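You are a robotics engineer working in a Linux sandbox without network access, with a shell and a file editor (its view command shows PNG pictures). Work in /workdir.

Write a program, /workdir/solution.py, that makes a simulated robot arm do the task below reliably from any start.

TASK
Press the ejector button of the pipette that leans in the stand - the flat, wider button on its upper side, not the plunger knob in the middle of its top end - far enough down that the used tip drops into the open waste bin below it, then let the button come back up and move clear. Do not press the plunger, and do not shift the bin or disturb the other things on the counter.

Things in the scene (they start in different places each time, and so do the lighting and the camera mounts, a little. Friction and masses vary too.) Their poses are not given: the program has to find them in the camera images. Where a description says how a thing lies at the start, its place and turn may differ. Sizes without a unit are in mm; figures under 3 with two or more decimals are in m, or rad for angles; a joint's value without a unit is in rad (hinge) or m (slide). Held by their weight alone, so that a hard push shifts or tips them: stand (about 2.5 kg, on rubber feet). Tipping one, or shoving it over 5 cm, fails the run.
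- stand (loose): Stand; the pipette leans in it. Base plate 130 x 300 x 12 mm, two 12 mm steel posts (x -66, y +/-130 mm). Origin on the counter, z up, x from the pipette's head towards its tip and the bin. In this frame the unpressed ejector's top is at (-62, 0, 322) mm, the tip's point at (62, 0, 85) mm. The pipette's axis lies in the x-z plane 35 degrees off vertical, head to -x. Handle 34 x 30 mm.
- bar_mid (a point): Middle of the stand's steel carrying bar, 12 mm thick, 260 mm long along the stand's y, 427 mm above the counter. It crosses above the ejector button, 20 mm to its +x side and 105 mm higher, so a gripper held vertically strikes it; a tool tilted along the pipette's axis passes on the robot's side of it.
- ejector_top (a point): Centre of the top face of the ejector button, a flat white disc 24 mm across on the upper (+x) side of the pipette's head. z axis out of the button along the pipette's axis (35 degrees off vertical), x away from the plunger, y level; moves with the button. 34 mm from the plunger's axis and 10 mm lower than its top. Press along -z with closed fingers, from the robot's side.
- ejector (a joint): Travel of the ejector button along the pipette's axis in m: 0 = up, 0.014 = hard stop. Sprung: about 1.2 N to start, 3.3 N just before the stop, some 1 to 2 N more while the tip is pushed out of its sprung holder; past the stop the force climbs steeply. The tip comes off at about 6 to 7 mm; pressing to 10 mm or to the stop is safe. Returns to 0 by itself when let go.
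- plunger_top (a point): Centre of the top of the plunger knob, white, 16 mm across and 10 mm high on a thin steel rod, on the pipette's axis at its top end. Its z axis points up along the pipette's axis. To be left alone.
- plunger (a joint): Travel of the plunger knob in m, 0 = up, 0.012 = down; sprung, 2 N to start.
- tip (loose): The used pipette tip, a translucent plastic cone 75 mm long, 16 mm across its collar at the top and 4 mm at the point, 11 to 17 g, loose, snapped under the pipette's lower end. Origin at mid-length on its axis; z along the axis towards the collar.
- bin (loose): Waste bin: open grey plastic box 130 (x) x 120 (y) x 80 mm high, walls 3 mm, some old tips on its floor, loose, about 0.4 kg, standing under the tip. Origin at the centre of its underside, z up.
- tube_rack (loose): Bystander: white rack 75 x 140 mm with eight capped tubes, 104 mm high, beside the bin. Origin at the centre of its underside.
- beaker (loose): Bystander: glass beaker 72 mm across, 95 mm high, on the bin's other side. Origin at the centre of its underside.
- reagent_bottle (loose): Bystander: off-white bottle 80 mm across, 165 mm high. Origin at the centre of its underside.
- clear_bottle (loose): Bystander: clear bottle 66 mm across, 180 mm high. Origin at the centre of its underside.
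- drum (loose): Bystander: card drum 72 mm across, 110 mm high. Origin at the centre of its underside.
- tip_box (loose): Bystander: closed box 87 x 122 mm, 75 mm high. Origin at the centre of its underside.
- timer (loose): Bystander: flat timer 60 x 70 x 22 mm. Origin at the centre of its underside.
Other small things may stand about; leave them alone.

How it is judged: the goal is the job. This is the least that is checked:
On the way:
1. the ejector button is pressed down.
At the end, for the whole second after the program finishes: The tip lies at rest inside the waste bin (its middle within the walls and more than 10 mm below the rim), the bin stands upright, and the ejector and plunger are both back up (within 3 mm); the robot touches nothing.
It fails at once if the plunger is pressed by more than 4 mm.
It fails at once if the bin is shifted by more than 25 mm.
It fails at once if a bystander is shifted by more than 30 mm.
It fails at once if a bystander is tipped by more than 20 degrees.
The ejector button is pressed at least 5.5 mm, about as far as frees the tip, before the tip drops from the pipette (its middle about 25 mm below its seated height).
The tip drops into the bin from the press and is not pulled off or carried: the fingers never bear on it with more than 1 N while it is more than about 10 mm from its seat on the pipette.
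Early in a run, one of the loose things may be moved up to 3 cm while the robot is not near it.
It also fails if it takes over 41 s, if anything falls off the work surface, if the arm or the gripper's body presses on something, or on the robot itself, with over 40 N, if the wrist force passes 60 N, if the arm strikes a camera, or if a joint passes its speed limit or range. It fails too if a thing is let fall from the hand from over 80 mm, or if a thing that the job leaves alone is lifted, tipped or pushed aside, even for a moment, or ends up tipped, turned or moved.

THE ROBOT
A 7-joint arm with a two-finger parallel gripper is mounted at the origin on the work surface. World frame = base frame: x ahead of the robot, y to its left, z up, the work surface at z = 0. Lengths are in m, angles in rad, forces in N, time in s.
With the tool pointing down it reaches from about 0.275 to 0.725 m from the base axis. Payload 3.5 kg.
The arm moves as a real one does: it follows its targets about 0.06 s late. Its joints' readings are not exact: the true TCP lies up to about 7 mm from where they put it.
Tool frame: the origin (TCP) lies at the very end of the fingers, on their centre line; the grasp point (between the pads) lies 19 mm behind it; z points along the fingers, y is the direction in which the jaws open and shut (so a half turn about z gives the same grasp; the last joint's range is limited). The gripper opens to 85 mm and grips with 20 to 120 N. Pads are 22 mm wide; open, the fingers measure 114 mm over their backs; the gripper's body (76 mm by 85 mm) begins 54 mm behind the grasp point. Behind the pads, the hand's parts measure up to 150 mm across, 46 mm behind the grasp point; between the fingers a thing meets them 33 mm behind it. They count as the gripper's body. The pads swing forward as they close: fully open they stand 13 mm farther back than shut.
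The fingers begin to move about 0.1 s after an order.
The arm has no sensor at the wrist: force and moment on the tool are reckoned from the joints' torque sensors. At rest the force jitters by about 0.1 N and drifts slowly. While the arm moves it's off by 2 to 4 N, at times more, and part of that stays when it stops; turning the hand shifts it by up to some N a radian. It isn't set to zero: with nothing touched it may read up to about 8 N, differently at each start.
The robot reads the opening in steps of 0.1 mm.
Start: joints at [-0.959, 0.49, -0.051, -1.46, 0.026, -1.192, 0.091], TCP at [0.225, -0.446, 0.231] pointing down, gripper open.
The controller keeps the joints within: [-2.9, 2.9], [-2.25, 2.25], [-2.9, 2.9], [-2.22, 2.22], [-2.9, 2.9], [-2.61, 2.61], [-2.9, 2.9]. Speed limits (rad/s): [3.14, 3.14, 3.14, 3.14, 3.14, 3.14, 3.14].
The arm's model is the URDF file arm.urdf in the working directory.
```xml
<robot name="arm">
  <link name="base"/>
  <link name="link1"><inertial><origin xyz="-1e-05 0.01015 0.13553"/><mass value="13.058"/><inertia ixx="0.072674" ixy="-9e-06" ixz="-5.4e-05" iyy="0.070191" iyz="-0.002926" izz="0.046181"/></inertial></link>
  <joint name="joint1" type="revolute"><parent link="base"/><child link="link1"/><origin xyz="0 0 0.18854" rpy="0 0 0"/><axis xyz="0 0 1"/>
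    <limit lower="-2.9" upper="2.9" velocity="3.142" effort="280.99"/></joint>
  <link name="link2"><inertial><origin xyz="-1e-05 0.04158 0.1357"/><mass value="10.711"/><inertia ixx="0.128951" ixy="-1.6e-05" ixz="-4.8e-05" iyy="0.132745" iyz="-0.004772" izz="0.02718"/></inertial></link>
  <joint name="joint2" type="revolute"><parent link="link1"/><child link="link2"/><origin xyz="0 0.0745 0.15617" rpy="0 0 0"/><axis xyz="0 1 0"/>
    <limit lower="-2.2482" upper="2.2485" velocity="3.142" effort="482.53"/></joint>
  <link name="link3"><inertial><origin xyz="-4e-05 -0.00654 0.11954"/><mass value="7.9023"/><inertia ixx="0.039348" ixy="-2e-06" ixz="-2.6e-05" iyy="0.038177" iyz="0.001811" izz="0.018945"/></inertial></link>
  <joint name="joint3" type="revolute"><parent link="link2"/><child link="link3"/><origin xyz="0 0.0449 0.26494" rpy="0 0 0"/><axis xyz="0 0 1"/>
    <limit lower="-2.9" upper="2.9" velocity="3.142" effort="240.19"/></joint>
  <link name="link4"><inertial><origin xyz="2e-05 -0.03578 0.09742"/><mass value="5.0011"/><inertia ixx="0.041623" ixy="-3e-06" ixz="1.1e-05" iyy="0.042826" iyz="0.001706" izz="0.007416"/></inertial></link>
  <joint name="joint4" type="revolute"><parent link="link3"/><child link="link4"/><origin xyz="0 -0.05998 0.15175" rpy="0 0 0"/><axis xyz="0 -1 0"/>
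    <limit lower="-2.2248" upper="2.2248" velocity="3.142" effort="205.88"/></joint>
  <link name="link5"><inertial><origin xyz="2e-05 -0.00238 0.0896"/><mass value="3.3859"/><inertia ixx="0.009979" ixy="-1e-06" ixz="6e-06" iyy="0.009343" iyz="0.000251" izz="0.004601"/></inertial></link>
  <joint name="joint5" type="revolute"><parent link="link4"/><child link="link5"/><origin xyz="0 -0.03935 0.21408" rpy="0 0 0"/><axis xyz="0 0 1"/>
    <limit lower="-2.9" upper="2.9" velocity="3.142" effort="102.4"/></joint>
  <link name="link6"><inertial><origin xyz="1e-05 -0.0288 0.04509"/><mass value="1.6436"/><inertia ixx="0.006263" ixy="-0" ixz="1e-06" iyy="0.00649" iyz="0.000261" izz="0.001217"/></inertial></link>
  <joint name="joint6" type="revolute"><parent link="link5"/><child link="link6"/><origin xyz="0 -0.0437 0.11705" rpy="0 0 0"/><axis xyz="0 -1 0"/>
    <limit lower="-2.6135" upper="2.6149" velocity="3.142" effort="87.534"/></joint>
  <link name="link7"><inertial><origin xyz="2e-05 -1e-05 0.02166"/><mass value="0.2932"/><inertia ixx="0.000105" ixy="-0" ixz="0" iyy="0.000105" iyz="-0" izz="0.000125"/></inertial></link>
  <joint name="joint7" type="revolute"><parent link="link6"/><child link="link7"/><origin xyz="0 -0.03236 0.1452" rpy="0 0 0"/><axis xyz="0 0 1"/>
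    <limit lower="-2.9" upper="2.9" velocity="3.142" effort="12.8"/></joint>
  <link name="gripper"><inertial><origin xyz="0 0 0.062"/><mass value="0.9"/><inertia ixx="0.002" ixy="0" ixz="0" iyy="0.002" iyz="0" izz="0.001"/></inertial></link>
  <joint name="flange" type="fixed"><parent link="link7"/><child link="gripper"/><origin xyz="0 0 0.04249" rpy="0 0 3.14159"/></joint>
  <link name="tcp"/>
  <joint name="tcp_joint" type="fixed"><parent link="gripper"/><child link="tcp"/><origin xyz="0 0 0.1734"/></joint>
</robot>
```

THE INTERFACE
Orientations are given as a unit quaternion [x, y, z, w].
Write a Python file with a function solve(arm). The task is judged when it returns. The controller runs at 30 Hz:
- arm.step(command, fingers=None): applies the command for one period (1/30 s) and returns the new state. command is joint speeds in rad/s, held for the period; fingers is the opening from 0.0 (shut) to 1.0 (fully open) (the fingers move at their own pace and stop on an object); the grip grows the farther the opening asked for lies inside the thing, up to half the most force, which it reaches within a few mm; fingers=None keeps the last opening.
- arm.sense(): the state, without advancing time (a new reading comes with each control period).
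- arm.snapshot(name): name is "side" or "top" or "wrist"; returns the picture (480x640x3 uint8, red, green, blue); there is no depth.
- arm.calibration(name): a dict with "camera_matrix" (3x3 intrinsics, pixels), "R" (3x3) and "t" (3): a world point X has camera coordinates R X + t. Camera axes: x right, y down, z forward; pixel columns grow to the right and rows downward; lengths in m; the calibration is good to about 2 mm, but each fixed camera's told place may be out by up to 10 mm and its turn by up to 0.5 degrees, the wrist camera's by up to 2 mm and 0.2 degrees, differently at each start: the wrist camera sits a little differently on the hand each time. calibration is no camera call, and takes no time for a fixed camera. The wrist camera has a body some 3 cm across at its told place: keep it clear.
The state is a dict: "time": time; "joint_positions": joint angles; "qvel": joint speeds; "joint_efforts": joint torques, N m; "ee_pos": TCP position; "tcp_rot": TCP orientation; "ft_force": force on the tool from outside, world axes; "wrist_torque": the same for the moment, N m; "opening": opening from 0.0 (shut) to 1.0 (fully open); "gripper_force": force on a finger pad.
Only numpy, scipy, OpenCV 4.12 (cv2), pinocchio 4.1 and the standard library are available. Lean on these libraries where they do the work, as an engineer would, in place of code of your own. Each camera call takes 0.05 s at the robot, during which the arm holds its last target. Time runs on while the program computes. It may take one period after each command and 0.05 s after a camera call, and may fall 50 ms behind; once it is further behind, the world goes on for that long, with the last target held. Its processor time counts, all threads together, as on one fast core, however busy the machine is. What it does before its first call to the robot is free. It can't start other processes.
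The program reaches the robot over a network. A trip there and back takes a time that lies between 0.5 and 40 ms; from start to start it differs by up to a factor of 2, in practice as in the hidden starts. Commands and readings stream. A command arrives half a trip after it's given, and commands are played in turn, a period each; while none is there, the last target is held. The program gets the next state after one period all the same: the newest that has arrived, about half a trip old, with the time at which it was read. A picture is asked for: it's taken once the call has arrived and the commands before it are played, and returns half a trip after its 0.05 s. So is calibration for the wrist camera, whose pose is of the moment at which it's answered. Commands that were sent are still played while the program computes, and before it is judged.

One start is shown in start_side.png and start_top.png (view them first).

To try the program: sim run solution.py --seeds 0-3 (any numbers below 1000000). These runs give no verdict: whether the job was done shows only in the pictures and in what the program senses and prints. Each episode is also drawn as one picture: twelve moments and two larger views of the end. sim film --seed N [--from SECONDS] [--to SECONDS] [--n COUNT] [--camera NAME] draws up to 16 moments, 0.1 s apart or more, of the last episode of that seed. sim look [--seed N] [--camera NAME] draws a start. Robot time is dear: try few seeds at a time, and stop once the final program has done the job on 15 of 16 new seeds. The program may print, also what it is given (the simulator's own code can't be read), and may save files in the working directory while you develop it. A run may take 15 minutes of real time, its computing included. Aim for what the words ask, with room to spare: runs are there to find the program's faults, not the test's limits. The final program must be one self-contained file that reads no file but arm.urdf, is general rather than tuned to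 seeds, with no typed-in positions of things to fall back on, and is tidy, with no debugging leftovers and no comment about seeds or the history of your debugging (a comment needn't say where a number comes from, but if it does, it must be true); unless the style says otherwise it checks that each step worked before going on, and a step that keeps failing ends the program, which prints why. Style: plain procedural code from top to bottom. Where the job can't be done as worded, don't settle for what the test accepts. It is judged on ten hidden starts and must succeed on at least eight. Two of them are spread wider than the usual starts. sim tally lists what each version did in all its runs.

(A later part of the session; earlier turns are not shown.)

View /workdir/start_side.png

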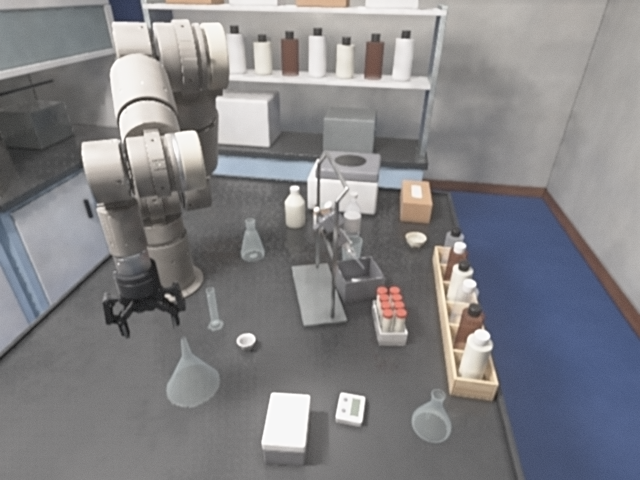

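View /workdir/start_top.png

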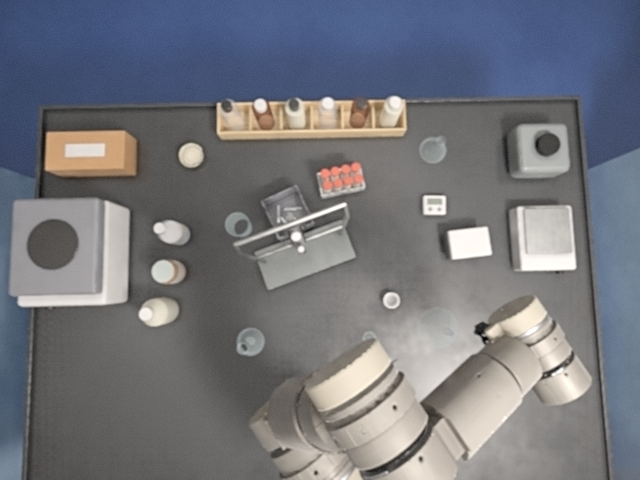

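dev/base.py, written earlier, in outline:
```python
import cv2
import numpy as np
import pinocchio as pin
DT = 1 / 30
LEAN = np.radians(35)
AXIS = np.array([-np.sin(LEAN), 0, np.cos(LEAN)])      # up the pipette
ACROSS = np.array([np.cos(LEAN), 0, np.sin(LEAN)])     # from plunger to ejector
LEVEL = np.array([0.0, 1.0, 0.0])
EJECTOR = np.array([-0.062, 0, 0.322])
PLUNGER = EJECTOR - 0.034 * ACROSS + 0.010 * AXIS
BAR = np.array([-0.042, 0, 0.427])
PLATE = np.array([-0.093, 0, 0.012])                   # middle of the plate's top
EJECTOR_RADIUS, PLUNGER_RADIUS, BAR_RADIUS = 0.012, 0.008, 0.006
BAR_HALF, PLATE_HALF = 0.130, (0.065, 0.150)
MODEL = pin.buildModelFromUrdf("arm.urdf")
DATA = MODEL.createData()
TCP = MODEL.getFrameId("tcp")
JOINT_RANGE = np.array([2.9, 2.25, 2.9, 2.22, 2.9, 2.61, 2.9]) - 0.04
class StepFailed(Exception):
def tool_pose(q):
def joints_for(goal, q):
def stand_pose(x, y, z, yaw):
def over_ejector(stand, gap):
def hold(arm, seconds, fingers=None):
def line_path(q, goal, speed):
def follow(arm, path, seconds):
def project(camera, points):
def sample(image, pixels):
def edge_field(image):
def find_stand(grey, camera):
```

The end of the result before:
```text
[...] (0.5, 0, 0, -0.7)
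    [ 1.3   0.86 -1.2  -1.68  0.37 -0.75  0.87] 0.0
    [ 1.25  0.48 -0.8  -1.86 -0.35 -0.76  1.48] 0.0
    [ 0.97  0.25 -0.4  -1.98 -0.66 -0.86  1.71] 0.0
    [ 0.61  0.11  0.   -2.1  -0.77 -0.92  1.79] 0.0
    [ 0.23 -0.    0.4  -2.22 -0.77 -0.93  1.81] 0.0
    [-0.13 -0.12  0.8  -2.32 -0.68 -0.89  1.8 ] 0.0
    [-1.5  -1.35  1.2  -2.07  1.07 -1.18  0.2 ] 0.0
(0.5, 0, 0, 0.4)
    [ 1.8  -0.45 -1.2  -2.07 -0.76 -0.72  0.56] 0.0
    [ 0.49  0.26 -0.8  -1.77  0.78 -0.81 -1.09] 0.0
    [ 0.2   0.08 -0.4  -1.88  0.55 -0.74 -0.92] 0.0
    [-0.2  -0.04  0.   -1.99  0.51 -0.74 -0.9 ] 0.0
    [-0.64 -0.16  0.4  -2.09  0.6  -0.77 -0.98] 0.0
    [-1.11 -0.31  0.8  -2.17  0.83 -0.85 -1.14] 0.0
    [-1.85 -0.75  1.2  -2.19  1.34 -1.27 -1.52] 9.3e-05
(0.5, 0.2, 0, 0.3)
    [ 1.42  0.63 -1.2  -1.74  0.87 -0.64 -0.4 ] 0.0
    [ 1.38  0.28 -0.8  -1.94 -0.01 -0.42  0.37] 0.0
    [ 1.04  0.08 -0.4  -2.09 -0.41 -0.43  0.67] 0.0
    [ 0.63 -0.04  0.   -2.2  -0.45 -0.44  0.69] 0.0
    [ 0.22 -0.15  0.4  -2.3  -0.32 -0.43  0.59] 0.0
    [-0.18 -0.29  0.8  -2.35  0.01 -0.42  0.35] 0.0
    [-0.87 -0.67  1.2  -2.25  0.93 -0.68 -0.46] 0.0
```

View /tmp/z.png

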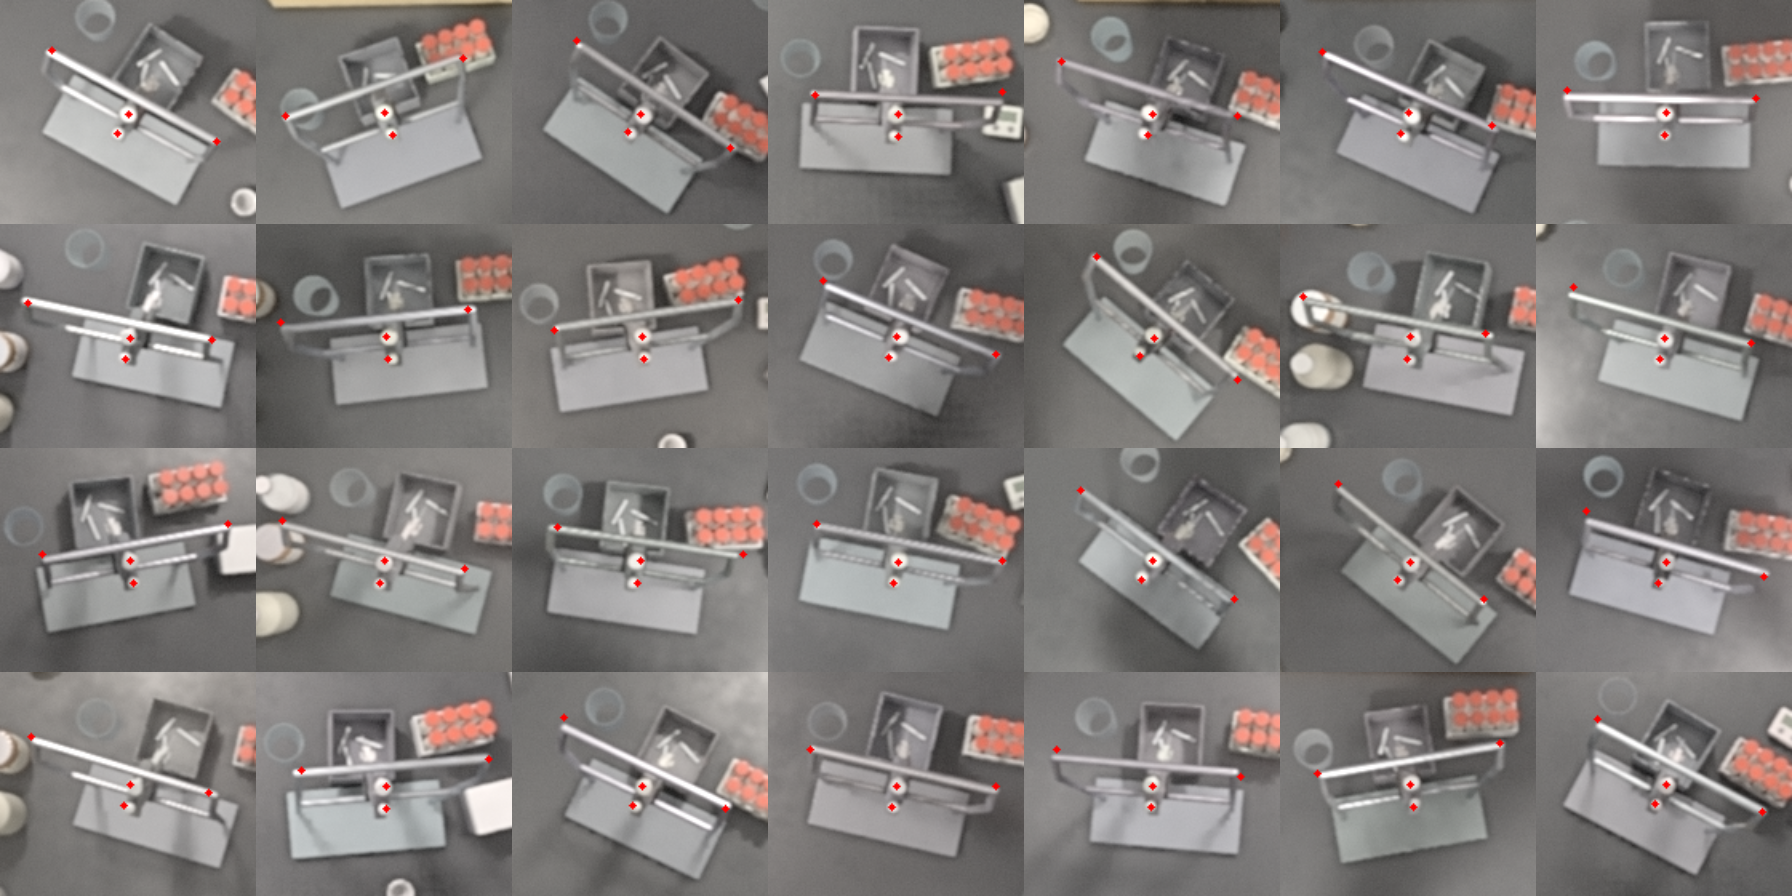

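```bash
cd /workdir; cat >> dev/base.py <<'E'

PRESS_POSTURE = np.array([0.8, 0.3, -0.75, -1.9, 0.0, -0.6, 0.2])
def look_joints(stand, gap):
    pressed = over_ejector(stand, -0.014)
    wrist = over_ejector(stand, 0.35).translation
    q = PRESS_POSTURE.copy()
    q[0] += np.arctan2(wrist[1], wrist[0])
    return line_path(joints_for(pressed, q), over_ejector(stand, gap), 1)[0][-1]
E
cat > dev/t3.py <<'E'
import sys;sys.path.insert(0,'dev')
from base import *
np.set_printoptions(precision=2,suppress=True)
rng=np.random.default_rng(0)
q0=np.array([-0.959, 0.49, -0.051, -1.46, 0.026, -1.192, 0.091]);P=tool_pose(q0);P.translation[2]=.5
q1=line_path(q0,P,1)[0][-1];print(q1)
Q=[];C=[];SV=[]
hand=[([0,0,0],.015),([0,.05,-.02],.02),([0,-.05,-.02],.02),([0,.06,-.06],.02),([0,-.06,-.06],.02),([.074,-.01,-.143],.025),([0,0,-.1],.05),([0,0,-.2],.055),([0,0,-.36],.12)]
for i in range(300):
    p=(rng.uniform(.47,.72),rng.uniform(-.28,.28),0,rng.uniform(-1,.7));S=stand_pose(*p)
    try:
        q2=look_joints(S,.12)
        d=rng.normal(size=2);d*=.03/np.linalg.norm(d);S2=stand_pose(p[0]+d[0],p[1]+d[1],0,p[3])
        a=line_path(q2,over_ejector(S2,.05),1)[0];b=line_path(a[-1],over_ejector(S2,-.018),1)[0]
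    except StepFailed: print('fail',np.array(p));continue
    Q+=[q2,b[-1]];SV.append(min(np.linalg.svd(pin.computeFrameJacobian(MODEL,DATA,q,TCP))[1][-1] for q in (q2,b[-1])))
    obs=np.array([S.act(BAR+k*LEVEL) for k in np.linspace(-.13,.13,14)]+[S.act(np.array([-.066,y,z])) for y in(-.13,.13) for z in (.3,.35,.4)]+[S.act(PLUNGER)])
    c=min((np.linalg.norm(obs-tool_pose(q1+(q2-q1)*t).act(np.array(h,float)),axis=1).min()-r-.006,t) for t in np.linspace(0,1,40) for h,r in hand)
    C.append((*c,min(tool_pose(q1+(q2-q1)*t).translation[2] for t in np.linspace(0,1,20)),*p))
print(np.min(Q,0),np.max(Q,0),np.sort(SV)[:10]);np.set_printoptions(precision=3);print(np.array(sorted(C)[:8]),np.min(C,0))
E
python3 dev/t3.py
```

```text
[-1.06  0.45  0.17 -0.66 -0.08 -2.04  0.16]
fail [ 0.47 -0.01  0.    0.03]
fail [ 0.67  0.26  0.   -0.94]
[-1.12 -0.44 -1.85 -2.12 -0.98 -2.03 -1.54] [ 2.44  1.27  0.33  0.19  0.66 -0.39  1.57] [0.02 0.04 0.04 0.04 0.05 0.05 0.06 0.06 0.06 0.06]
[[-0.023  0.872  0.392  0.518  0.11   0.    -0.995]
 [-0.023  0.59   0.384  0.476 -0.159  0.    -0.768]
 [-0.022  0.769  0.376  0.49   0.085  0.    -0.534]
 [-0.022  0.744  0.378  0.514 -0.011  0.    -0.777]
 [-0.022  0.641  0.382  0.491 -0.029  0.    -0.505]
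 [-0.021  0.538  0.409  0.558  0.011  0.    -0.275]
 [-0.021  0.744  0.385  0.574 -0.083  0.    -0.931]
 [-0.021  0.513  0.409  0.57  -0.115  0.    -0.529]] [-0.023  0.385  0.376  0.474 -0.278  0.    -0.999]
```

```bash
cd /workdir; cat >> dev/base.py <<'E'

def raised(pose):
    return pin.SE3(pose.rotation, np.array([*pose.translation[:2], 0.48]))
def between(start, goal, share):
    turn = pin.log3(start.rotation.T @ goal.rotation)
    return pin.SE3(start.rotation @ pin.exp3(share * turn), (1 - share) * start.translation + share * goal.translation)
def transfer_path(q, stand):
    wrist = over_ejector(stand, 0.35).translation
    end = PRESS_POSTURE.copy()
    end[0] += np.arctan2(wrist[1], wrist[0])
    start, goal = tool_pose(q), raised(over_ejector(stand, 0.12))
    end = line_path(joints_for(over_ejector(stand, -0.014), end), goal, 1)[0][-1]
    return np.array([joints_for(between(start, goal, s), q + s * (end - q)) for s in np.linspace(0, 1, 41)])
E
python3 - <<'E'
s=open('dev/t3.py').read()
s=s.replace("=.5\n","=.48\n").replace("q2=look_joints(S,.12)","T=transfer_path(q1,S);q2=T[-1]").replace("tool_pose(q1+(q2-q1)*t).act","tool_pose(T[t]).act").replace("for t in np.linspace(0,1,40)","for t in range(41)").replace("min(tool_pose(q1+(q2-q1)*t).translation[2] for t in np.linspace(0,1,20))","np.abs(np.diff(T,axis=0)).max()*40")
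s+="print(np.array(sorted(C,key=lambda c:-c[2])[:8]),np.median(C,0))\n"
open('dev/t3.py','w').write(s)
E
python3 dev/t3.py
```

```text
[-1.05  0.43  0.13 -0.76 -0.06 -1.95  0.15]
fail [ 0.68  0.22  0.   -0.87]
fail [ 0.47 -0.01  0.    0.03]
fail [ 0.67  0.26  0.   -0.94]
[-1.14 -0.43 -1.92 -2.12 -0.98 -1.94 -1.54] [ 2.44  1.12  0.4   0.02  0.66 -0.38  1.52] [0.02 0.04 0.04 0.04 0.05 0.05 0.06 0.06 0.06 0.06]
[[ 0.032 32.     5.195  0.518  0.11   0.    -0.995]
 [ 0.032 31.    10.728  0.486  0.126  0.    -0.851]
 [ 0.032 28.     4.547  0.498 -0.052  0.    -0.999]
 [ 0.032 32.     5.473  0.515  0.153  0.    -0.974]
 [ 0.032 28.     4.121  0.51  -0.082  0.    -0.98 ]
 [ 0.032 33.     6.253  0.502  0.204  0.    -0.899]
 [ 0.033 33.     7.444  0.487  0.191  0.    -0.887]
 [ 0.033 32.     5.016  0.541  0.15   0.    -0.97 ]] [ 0.032 16.     1.078  0.472 -0.278  0.    -0.999]
[[ 0.083 40.    54.948  0.494  0.264  0.     0.134]
 [ 0.083 40.    53.988  0.479  0.273  0.     0.39 ]
 [ 0.083 40.    53.832  0.482  0.26   0.    -0.111]
 [ 0.07  33.    48.116  0.483  0.278  0.    -0.279]
 [ 0.083 40.    48.047  0.507  0.207  0.    -0.141]
 [ 0.072 32.    47.894  0.488  0.191  0.    -0.289]
 [ 0.083 40.    47.622  0.514  0.203  0.    -0.08 ]
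 [ 0.083 40.    44.086  0.504  0.139  0.    -0.201]] [ 0.083 40.     2.539  0.608 -0.006  0.    -0.08 ]
```

```bash
cd /workdir; python3 - <<'E'
s=open('dev/base.py').read()
s=s.replace("joints_for(between(start, goal, s), q + s * (end - q)) for s in np.linspace(0, 1, 41)","joints_for(raised(tool_pose(k)), k) for k in np.linspace(q, end, 41)")
open('dev/base.py','w').write(s)
E
python3 dev/t3.py
```

```text
[-1.05  0.43  0.13 -0.76 -0.06 -1.95  0.15]
fail [ 0.68  0.22  0.   -0.87]
fail [ 0.47 -0.01  0.    0.03]
fail [ 0.67  0.26  0.   -0.94]
[-1.14 -0.43 -1.92 -2.12 -0.98 -1.94 -1.54] [ 2.44  1.12  0.4   0.02  0.66 -0.38  1.52] [0.02 0.04 0.04 0.04 0.05 0.05 0.06 0.06 0.06 0.06]
[[ 0.032 33.     2.12   0.661 -0.063  0.    -0.918]
 [ 0.032 35.     2.437  0.596  0.071  0.    -0.869]
 [ 0.032 25.     2.239  0.571 -0.169  0.    -0.846]
 [ 0.032 32.     2.365  0.574 -0.083  0.    -0.931]
 [ 0.032 34.     2.609  0.552  0.047  0.    -0.825]
 [ 0.032 34.     2.218  0.675  0.036  0.    -0.791]
 [ 0.032 31.     1.994  0.661 -0.144  0.    -0.958]
 [ 0.032 32.     2.276  0.651 -0.013  0.    -0.746]] [ 0.032 12.     0.854  0.472 -0.278  0.    -0.999]
[[ 0.065 27.     3.49   0.479  0.273  0.     0.39 ]
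 [ 0.035 24.     3.484  0.48   0.118  0.    -0.033]
 [ 0.07  22.     3.464  0.505  0.095  0.     0.215]
 [ 0.045 18.     3.379  0.498  0.012  0.    -0.033]
 [ 0.038 15.     3.31   0.476 -0.07   0.    -0.196]
 [ 0.032 24.     3.306  0.481  0.046  0.    -0.279]
 [ 0.055 20.     3.284  0.52   0.034  0.     0.015]
 [ 0.039 28.     3.267  0.494  0.264  0.     0.134]] [ 0.076 36.     1.994  0.608 -0.006  0.    -0.08 ]
```

```bash
cd /workdir; (cat dev/base.py; cat <<'E'
import pickle
def solve(arm):
    np.set_printoptions(precision=4,suppress=True)
    q,_=hold(arm,.2,0.0)
    L=[]
    def snap(n):
        im=arm.snapshot(n);c=arm.calibration(n);L.append((n,im,c,q.copy()))
        if n=='wrist': print(tool_pose(q).actInv(-c['R'].T@c['t']), tool_pose(q).translation-arm.sense()['ee_pos'])
        return cv2.cvtColor(im,cv2.COLOR_RGB2GRAY).astype(np.float32),c
    q=follow(arm,*line_path(q,raised(tool_pose(q)),.15))
    sc,p,s2=find_stand(*snap('top'));print(sc,p,s2);S=stand_pose(*p)
    T=transfer_path(q,S);q=follow(arm,T,2);print(q-T[-1],arm.sense()['time'])
    snap('wrist');snap('side')
    q=follow(arm,*line_path(q,over_ejector(S,.06),.08))
    snap('wrist');snap('side')
    pickle.dump((p,L),open('dev/look_%d.pk'%(p[0]*1000),'wb'))
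E
) > dev/p2.py; sim run dev/p2.py --seeds 6-7; python3 -c "
import glob,pickle,cv2,numpy as np
cv2.imwrite('/tmp/z.png',np.vstack([np.hstack([pickle.load(open(f,'rb'))[1][k][1][...,::-1] for k in (1,3,4)]) for f in glob.glob('dev/look_*.pk')]))"
```

View /tmp/z.png

```text
seed 6: ran (12.25 s, 0.21 s of it while the program computed)
  peaks (forces smoothed over 0.04 s; joint_speed as a share of its limit): {'wrist_N': 0.63, 'joint_speed': 0.35}
  printed:
    0.7333337068557739 (np.float64(0.5250000000000004), np.float64(0.012000000000000566), 0, np.float64(0.0)) 0.4058995
    [-0.0015  0.0018  0.0036  0.0103 -0.002  -0.0082  0.0008] 8.7583
    [ 0.0743 -0.0105 -0.143 ] [ 0.     -0.0001  0.    ]
    [ 0.0743 -0.0104 -0.143 ] [-0. -0. -0.]
seed 7: ran (12.24 s, 0.21 s of it while the program computed)
  peaks (forces smoothed over 0.04 s; joint_speed as a share of its limit): {'wrist_N': 0.63, 'joint_speed': 0.34}
  printed:
    0.7266358137130737 (np.float64(0.5010000000000003), np.float64(0.14400000000000068), 0, np.float64(-0.15707963267948966)) 0.4274679
    [-0.0015  0.0018  0.0035  0.0103 -0.002  -0.0082  0.0009] 8.7583
    [ 0.0743 -0.0105 -0.143 ] [ 0.     -0.0001  0.    ]
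    [ 0.0743 -0.0104 -0.143 ] [-0.  0.  0.]
seed 6 drawn, picture: /workdir/pics/film_3_6.png
seed 7 drawn, picture: /workdir/pics/film_3_7.png
2 run
```

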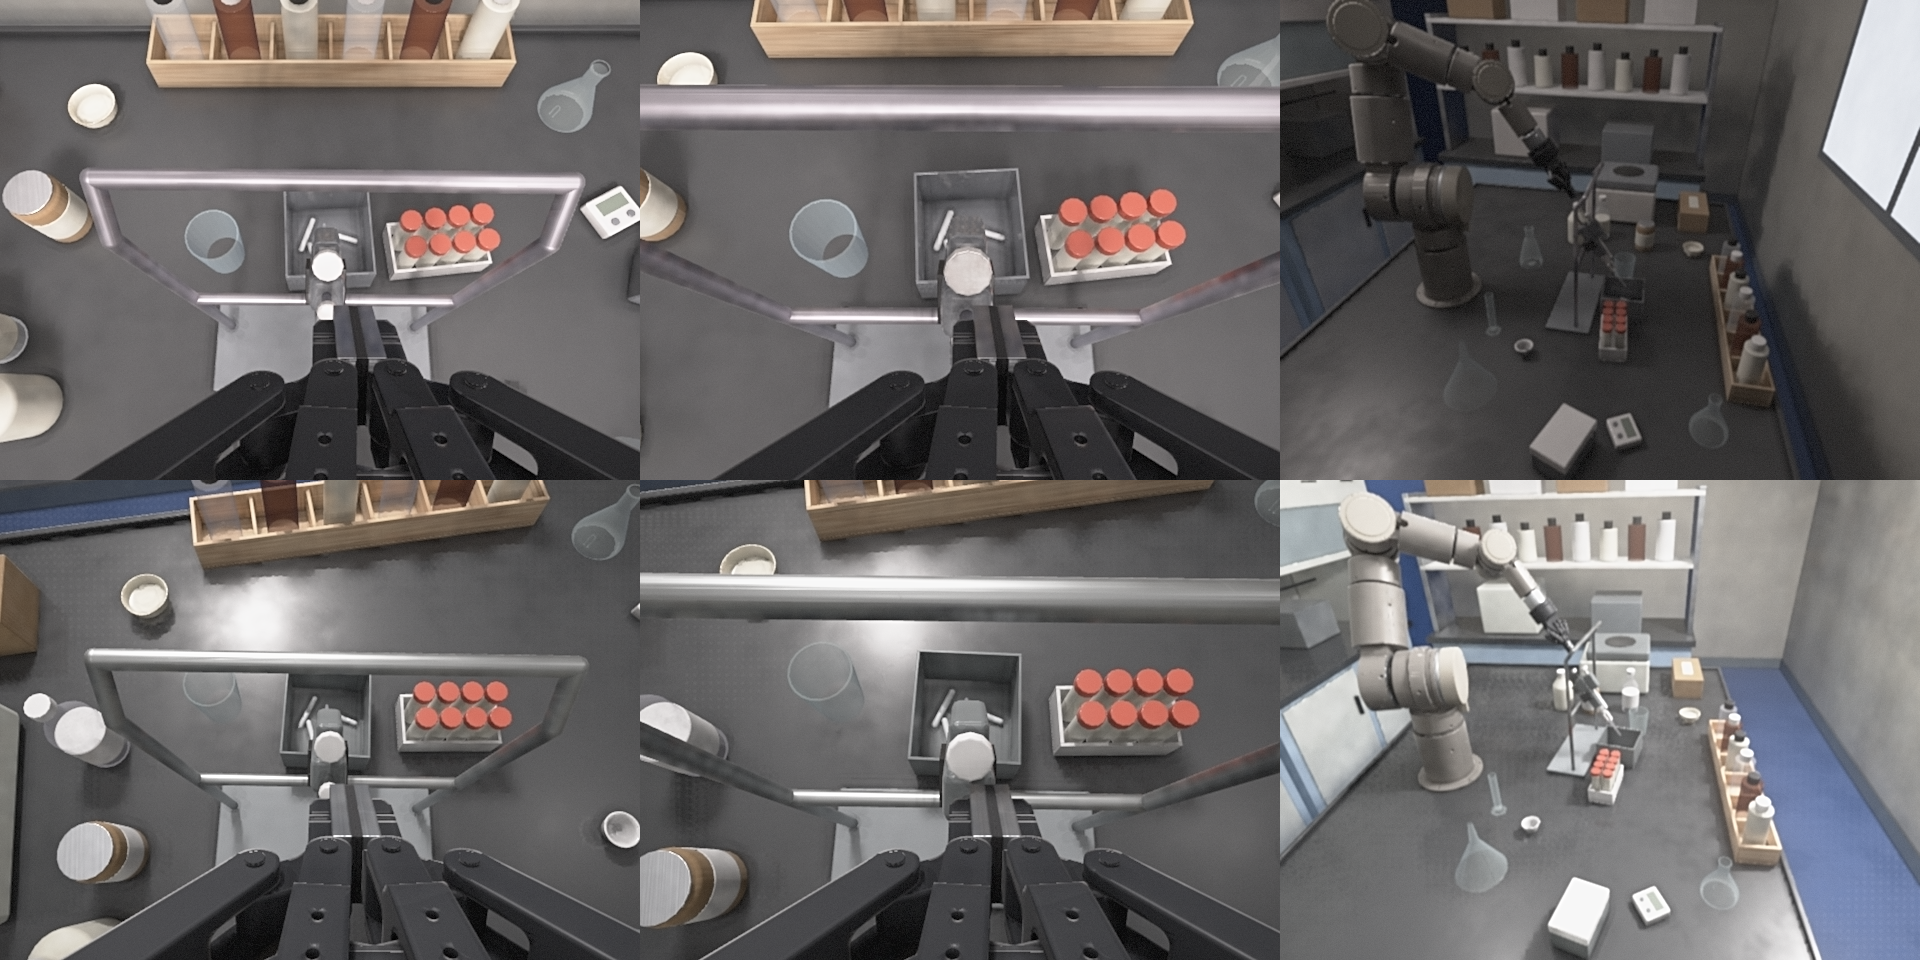

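```bash
cd /workdir; cat >> dev/base.py <<'E'

from scipy.optimize import least_squares
def in_world(stand, points):
    return points @ stand.rotation.T + stand.translation

def measure_ejector(grey, camera, stand):
    def face(u, v):
        return in_world(stand, EJECTOR + np.multiply.outer(u, LEVEL) + np.multiply.outer(v, ACROSS))
    cell = 0.0005
    span = np.arange(-0.065, 0.065, cell)
    view = sample(grey, project(camera, face(*np.meshgrid(span, span))))
    view = cv2.GaussianBlur(view, None, 1.5)
    gv, gu = np.gradient(view)
    strength = np.hypot(gu, gv) + 5
    ku, kv = np.meshgrid(*2 * [np.arange(-32, 33) * cell])
    ring = np.exp(-0.5 * ((np.hypot(ku, kv) - EJECTOR_RADIUS) / 0.0007) ** 2)
    ring /= ring.sum() * EJECTOR_RADIUS
    match = cv2.filter2D(gu / strength, -1, -ring * ku) + cv2.filter2D(gv / strength, -1, -ring * kv)
    _, score, _, (u, v) = cv2.minMaxLoc(match)
    m2=match.copy();cv2.circle(m2,(u,v),12,0,-1)
    angles = np.linspace(0, 2 * np.pi, 72, endpoint=False)
    radii = EJECTOR_RADIUS + np.arange(-0.003, 0.003, 0.00005)
    us, vs = span[u] + np.outer(np.cos(angles), radii), span[v] + np.outer(np.sin(angles), radii)
    spokes = cv2.GaussianBlur(sample(grey, project(camera, face(us, vs))), (41, 1), 6)
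    rim = np.arange(len(angles)), np.gradient(spokes, axis=1).argmin(axis=1)
    fit = least_squares(lambda c: np.hypot(us[rim] - c[0], vs[rim] - c[1]) - c[2],
                        [span[u], span[v], EJECTOR_RADIUS], loss="cauchy", f_scale=0.0003)
    eye = -np.transpose(camera["R"]) @ camera["t"]
    centre = eye + (face(*fit.x[:2]) - eye) * EJECTOR_RADIUS / fit.x[2]
    print('disc',round(score,2),round(m2.max(),2),fit.x*1000,np.mean(np.abs(fit.fun)<.0005),centre)
    global DBG
    DBG=project(camera,face(us[rim],vs[rim]))
    return centre

def stand_at(ejector, yaw):
    rotation = pin.rpy.rpyToMatrix(0, 0, yaw)
    return pin.SE3(rotation, ejector - rotation @ EJECTOR)

def measure_yaw(grey, camera, ejector, yaw):
    across = np.arange(-0.02, 0.0201, 0.0005)
    x, y = np.meshgrid(across, np.linspace(-0.9, 0.9, 60) * BAR_HALF)
    strip = BAR + np.dstack([x, y, np.zeros_like(x)])
    width = round(2 * BAR_RADIUS / 0.0005)
    yaws = yaw + np.radians(np.arange(-20, 20.1, 0.25))
    scores = []
    for turn in yaws:
        view = sample(grey, project(camera, in_world(stand_at(ejector, turn), strip)))
        edges = np.abs(np.tanh(np.gradient(view, axis=1) / 5).mean(axis=0))
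        scores.append(edges.mean())
    print('yaw',np.degrees(yaws[np.argmax(scores)]-yaw),max(scores),np.median(scores))
    return yaws[np.argmax(scores)]
E
cat > dev/t4.py <<'E'
import sys,glob,pickle;sys.path.insert(0,'dev')
import base
from base import *
np.set_printoptions(precision=4,suppress=True)
O=[]
for f in glob.glob('dev/look_*.pk'):
    p,L=pickle.load(open(f,'rb'))
    for k in (1,3):
        n,im,c,q=L[k];g=cv2.cvtColor(im,cv2.COLOR_RGB2GRAY).astype(np.float32)
        E=measure_ejector(g,c,stand_pose(*p));measure_yaw(g,c,E,p[3])
        u,v=project(c,E).astype(int)-40
        z=cv2.resize(im[v:v+80,u:u+80,::-1],None,fx=6,fy=6,interpolation=cv2.INTER_CUBIC)
        for d in base.DBG: cv2.circle(z,tuple(np.rint((d-[u,v]+.5)*6-.5).astype(int)),1,(0,0,255),-1)
        O.append(z)
cv2.imwrite('/tmp/z.png',np.hstack(O))
E
python3 dev/t4.py
```

View /tmp/z.png

```text
disc 0.8 0.36 [ 5.837  -3.382  11.9949] 1.0 [0.4603 0.0178 0.3199]
yaw -0.25 0.3021679 0.05123229
disc 0.75 0.31 [ 5.38   -2.9048 11.9488] 0.8333333333333334 [0.4608 0.0174 0.3194]
yaw -0.25 0.31586868 0.07417029
disc 0.7 0.36 [ 4.2001 -4.8348 12.4321] 0.7638888888888888 [0.4336 0.1593 0.3305]
yaw -0.7499999999999994 0.264132 0.10644304
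disc 0.7 0.4 [ 4.7863 -4.6966 12.4592] 0.7222222222222222 [0.4349 0.1595 0.3271]
yaw -0.7499999999999994 0.30406415 0.09556329
```

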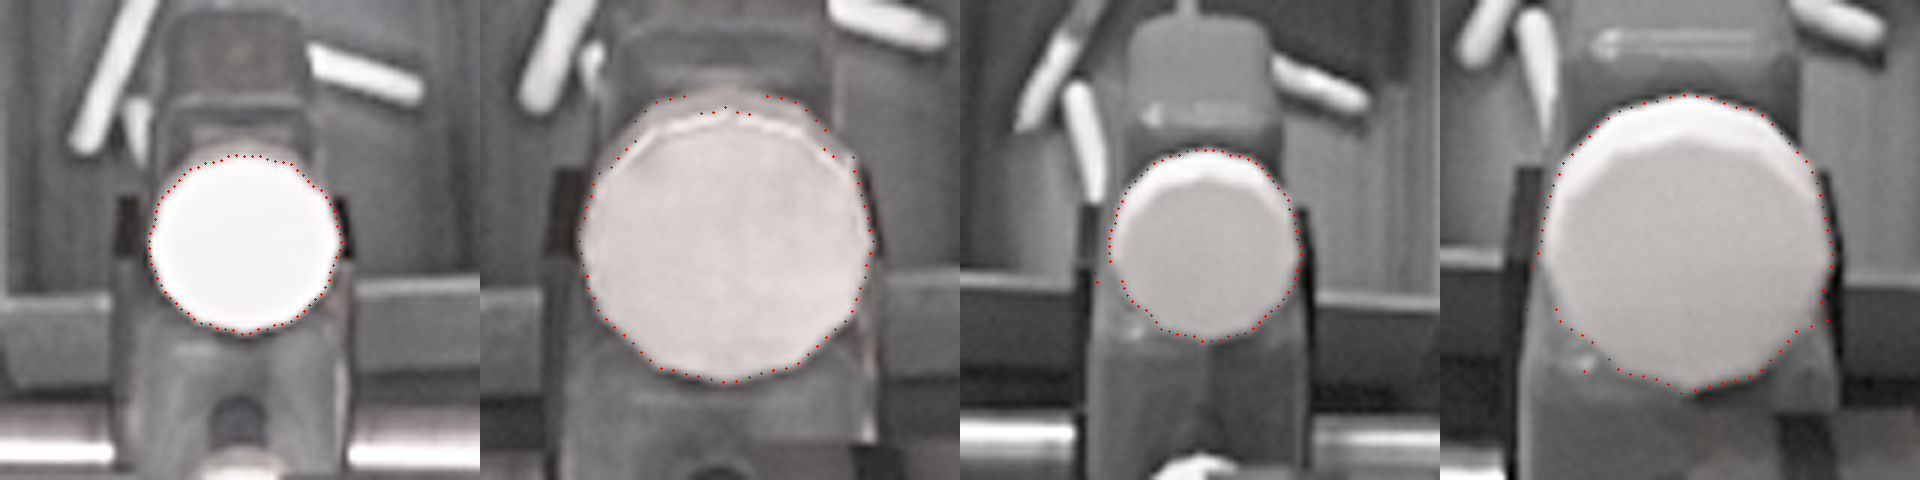

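```bash
cd /workdir; python3 - <<'E'
s=open('dev/base.py').read()
a=s.index("    angles = np.linspace(0, 2 * np.pi, 72");b=s.index("def stand_at")
s=s[:a]+'''    eye = -np.transpose(camera["R"]) @ camera["t"]
    away = stand.rotation.T @ (face(span[u], span[v]) - eye)
    angles = np.arctan2(away @ ACROSS, away @ LEVEL) + np.radians(np.linspace(-90, 90, 45))
    radii = EJECTOR_RADIUS + np.arange(-0.003, 0.003, 0.00005)
    us, vs = span[u] + np.outer(np.cos(angles), radii), span[v] + np.outer(np.sin(angles), radii)
    spokes = cv2.GaussianBlur(sample(grey, project(camera, face(us, vs))), (41, 1), 6)
    rim = np.arange(len(angles)), np.gradient(spokes, axis=1).argmin(axis=1)
    fit = least_squares(lambda c: np.hypot(us[rim] - c[0], vs[rim] - c[1]) - c[2],
                        [span[u], span[v], EJECTOR_RADIUS], loss="cauchy", f_scale=0.0003)
    print('disc',round(score,2),round(m2.max(),2),fit.x*1000,np.mean(np.abs(fit.fun)<.0005),eye + (face(*fit.x[:2]) - eye) * EJECTOR_RADIUS / fit.x[2])
    d=face(*fit.x[:2]) - eye
    return eye,d/np.linalg.norm(d)
def crossing(rays):
    P=[np.eye(3)-np.outer(d,d) for _,d in rays]
    x=np.linalg.solve(sum(P),sum(p@o for p,(o,_) in zip(P,rays)))
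    print('cross',x,np.linalg.norm(P[0]@(x-rays[0][0])))
    return x
'''+s[b:]
s=s.replace("raised(over_ejector(stand, 0.12))","lookout(stand)")+'''
def lookout(stand):
    return raised(over_ejector(stand*pin.SE3(np.eye(3),-0.11*LEVEL),0.12))
'''
open('dev/base.py','w').write(s)
E
python3 dev/t3.py | head -12
(cat dev/base.py; cat <<'E'
import pickle
def solve(arm):
    np.set_printoptions(precision=4,suppress=True)
    q,_=hold(arm,.2,0.0)
    L=[];F=[]
    def snap(n):
        im=arm.snapshot(n);c=arm.calibration(n);L.append((n,im,c,q.copy()))
        return cv2.cvtColor(im,cv2.COLOR_RGB2GRAY).astype(np.float32),c
    def go(G,v):
        r=follow(arm,*line_path(q,G,v));print('arrive',G.actInv(tool_pose(r)).translation,arm.sense()['time']);return r
    q=go(raised(tool_pose(q)),.15)
    sc,p,s2=find_stand(*snap('top'));print(sc,np.array(p),s2);S=stand_pose(*p)
    T=transfer_path(q,S);q=follow(arm,T,2);print(q-T[-1],arm.sense()['time'])
    g,c=snap('wrist');r1=measure_ejector(g,c,S);E=r1[0]+r1[1]*(.322-r1[0][2])/r1[1][2];yaw=measure_yaw(g,c,E,p[3]);S=stand_at(E,yaw);look=tool_pose(q)
    q=go(over_ejector(S,.06),.1)
    r2=measure_ejector(*snap('wrist'),S);snap('side');S=stand_at(crossing([r1,r2]),yaw)
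    q=go(over_ejector(S,.015),.05)
    f0=hold(arm,.2)[1];ax=S.rotation@AXIS;qc=q;gap=.015
    def log(s): F.append([s['time'],gap,*over_ejector(S,0).actInv(s['ee_pos']),*(over_ejector(S,0).rotation.T@(s['ft_force']-f0))])
    while gap>-.012:
        gap-=.005*DT;n=joints_for(over_ejector(S,gap),qc);s=arm.step((n-qc)/DT);qc=n;log(s)
        if (s['ft_force']-f0)@ax>7:break
    for i in range(15): log(arm.step(np.zeros(7)))
    q=qc;snap('wrist');snap('side')
    while gap<.008:
        gap+=.010*DT;n=joints_for(over_ejector(S,gap),qc);s=arm.step((n-qc)/DT);qc=n;log(s)
    q,_=hold(arm,.3)
    q=go(over_ejector(S,.06),.08);measure_ejector(*snap('wrist'),S);snap('side')
    q=go(look,.1);snap('wrist')
    pickle.dump((S.homogeneous,L,np.array(F)),open('dev/press_%d.pk'%(p[0]*1000),'wb'))
E
) > dev/p3.py; sim run dev/p3.py --seeds 5-6
cat > dev/plot.py <<'E'
import cv2,numpy as np
def plot(t,ys,w=900,h=400,lo=-3,hi=8):
    im=np.full((h,w,3),255,np.uint8);Y=lambda v:(h*(hi-np.array(v))/(hi-lo)).astype(int);X=lambda v:((np.array(v)-min(t))/(max(t)-min(t))*(w-1)).astype(int)
    for k in range(lo,hi): cv2.line(im,(0,int(Y(k))),(w,int(Y(k))),(220,)*3);cv2.putText(im,str(k),(2,int(Y(k))),0,.4,(0,0,0))
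    for k in range(int(min(t)),int(max(t))+1): cv2.line(im,(int(X(k)),0),(int(X(k)),h),(220,)*3);cv2.putText(im,str(k),(int(X(k)),h-4),0,.3,(0,0,0))
    for y,c in zip(ys,[(0,0,255),(0,160,0),(255,0,0),(0,0,0),(150,150,0)]): cv2.polylines(im,[np.stack([X(t),Y(y)],1).astype(np.int32)],False,c)
    return im
E
cat > dev/t5.py <<'E'
import sys,glob,pickle;sys.path.insert(0,'dev')
from base import *
from plot import plot
O=[];P=[]
for f in glob.glob('dev/press_*.pk'):
    S,L,F=pickle.load(open(f,'rb'));S=pin.SE3(S)
    P.append(plot(F[:,0],[F[:,5],F[:,6],-F[:,7],F[:,4]*200,-F[:,1]*200]))
    r=[]
    for k,h in ((1,60),(8,60),(3,30),(7,30),(4,120),(6,120)):
        n,im,c,q=L[k];u,v=project(c,S.act(np.array([.04,0,.116]))).astype(int)
        r.append(cv2.resize(im[v-h:v+h,u-h:u+h,::-1],(300,300),interpolation=cv2.INTER_CUBIC))
    O.append(np.hstack(r))
cv2.imwrite('/tmp/z.png',np.vstack([np.hstack(P)]+O))
E
python3 dev/t5.py
```

View /tmp/z.png

```text
[-1.05  0.43  0.13 -0.76 -0.06 -1.95  0.15]
fail [ 0.67 -0.28  0.    0.46]
fail [ 0.69  0.26  0.   -0.94]
[-1.35 -0.43 -2.01 -2.08 -0.52 -2.15 -1.73] [ 2.34  1.21  1.68 -0.25  0.66 -0.41  1.62] [0.02 0.02 0.02 0.03 0.05 0.05 0.05 0.05 0.05 0.05]
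[[ 0.032 23.     3.041  0.485 -0.092  0.    -0.745]
 [ 0.032 23.     2.892  0.482 -0.131  0.    -0.887]
 [ 0.032 25.     3.495  0.476  0.089  0.    -0.301]
 [ 0.032 32.     3.177  0.478  0.129  0.    -0.701]
 [ 0.032 34.     2.951  0.526  0.144  0.    -0.801]
 [ 0.032 29.     2.798  0.511 -0.067  0.    -0.978]
 [ 0.032 36.     2.687  0.552  0.2    0.    -1.   ]
 [ 0.032 34.     2.714  0.567  0.099  0.    -0.975]] [ 0.032 14.     0.828  0.471 -0.28   0.    -1.   ]
seed 5: ran (24.42 s, 0.2 s of it while the program computed)
  peaks (forces smoothed over 0.04 s; joint_speed as a share of its limit): {'wrist_N': 3.75, 'joint_speed': 0.34}
  printed:
    arrive [ 0.0012  0.0008 -0.002 ] 2.6333
    0.7590961456298828 [ 0.63    0.036   0.     -0.4189] 0.43994015
    [-0.0016  0.0018  0.0036  0.0104 -0.002  -0.0082  0.0009] 7.5167
    disc 0.74 0.32 [-0.6067 -2.5106 11.9034] 1.0 [0.5722 0.0619 0.3179]
    yaw -0.25000000000000033 0.27639675 0.065808795
    arrive [-0.      0.0001 -0.0001] 9.6417
    disc 0.76 0.38 [ 0.5433 -0.3871 11.7372] 1.0 [0.5717 0.0612 0.3171]
    cross [0.5711 0.0616 0.3204] 0.00018782918373758107
    arrive [-0.     -0.0001  0.0003] 11.1833
    arrive [ 0.0005  0.0001 -0.0002] 20.8583
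    disc 0.76 0.37 [-0.0086 -0.2486 11.7641] 1.0 [0.5719 0.061  0.316 ]
    arrive [-0.0006 -0.0004  0.0004] 23.0667
seed 6: ran (25.27 s, 0.25 s of it while the program computed)
  peaks (forces smoothed over 0.04 s; joint_speed as a share of its limit): {'wrist_N': 2.79, 'joint_speed': 0.36}
  printed:
    arrive [ 0.0012  0.0008 -0.002 ] 2.6333
    0.7333337068557739 [0.525 0.012 0.    0.   ] 0.4058995
    [-0.0016  0.0018  0.0037  0.0103 -0.002  -0.0082  0.0008] 8.3167
    disc 0.76 0.42 [ 7.3551 -3.6182 11.8978] 1.0 [0.4608 0.0202 0.3171]
    yaw -0.25 0.35873848 0.074988835
    arrive [ 0.     -0.     -0.0001] 10.5583
    disc 0.76 0.38 [-0.9957  0.3915 11.641 ] 1.0 [0.4615 0.0173 0.3158]
    cross [0.4589 0.0178 0.3247] 0.0001812767259202441
    arrive [-0.0001 -0.0003  0.0001] 12.0333
    arrive [0.0003 0.     0.    ] 21.7083
    disc 0.76 0.36 [ 0.0193  0.2674 11.5668] 1.0 [0.4612 0.0174 0.317 ]
    arrive [-0.0005 -0.0003  0.0003] 23.925
seed 5 drawn, picture: /workdir/pics/film_5_5.png
seed 6 drawn, picture: /workdir/pics/film_5_6.png
2 run
```

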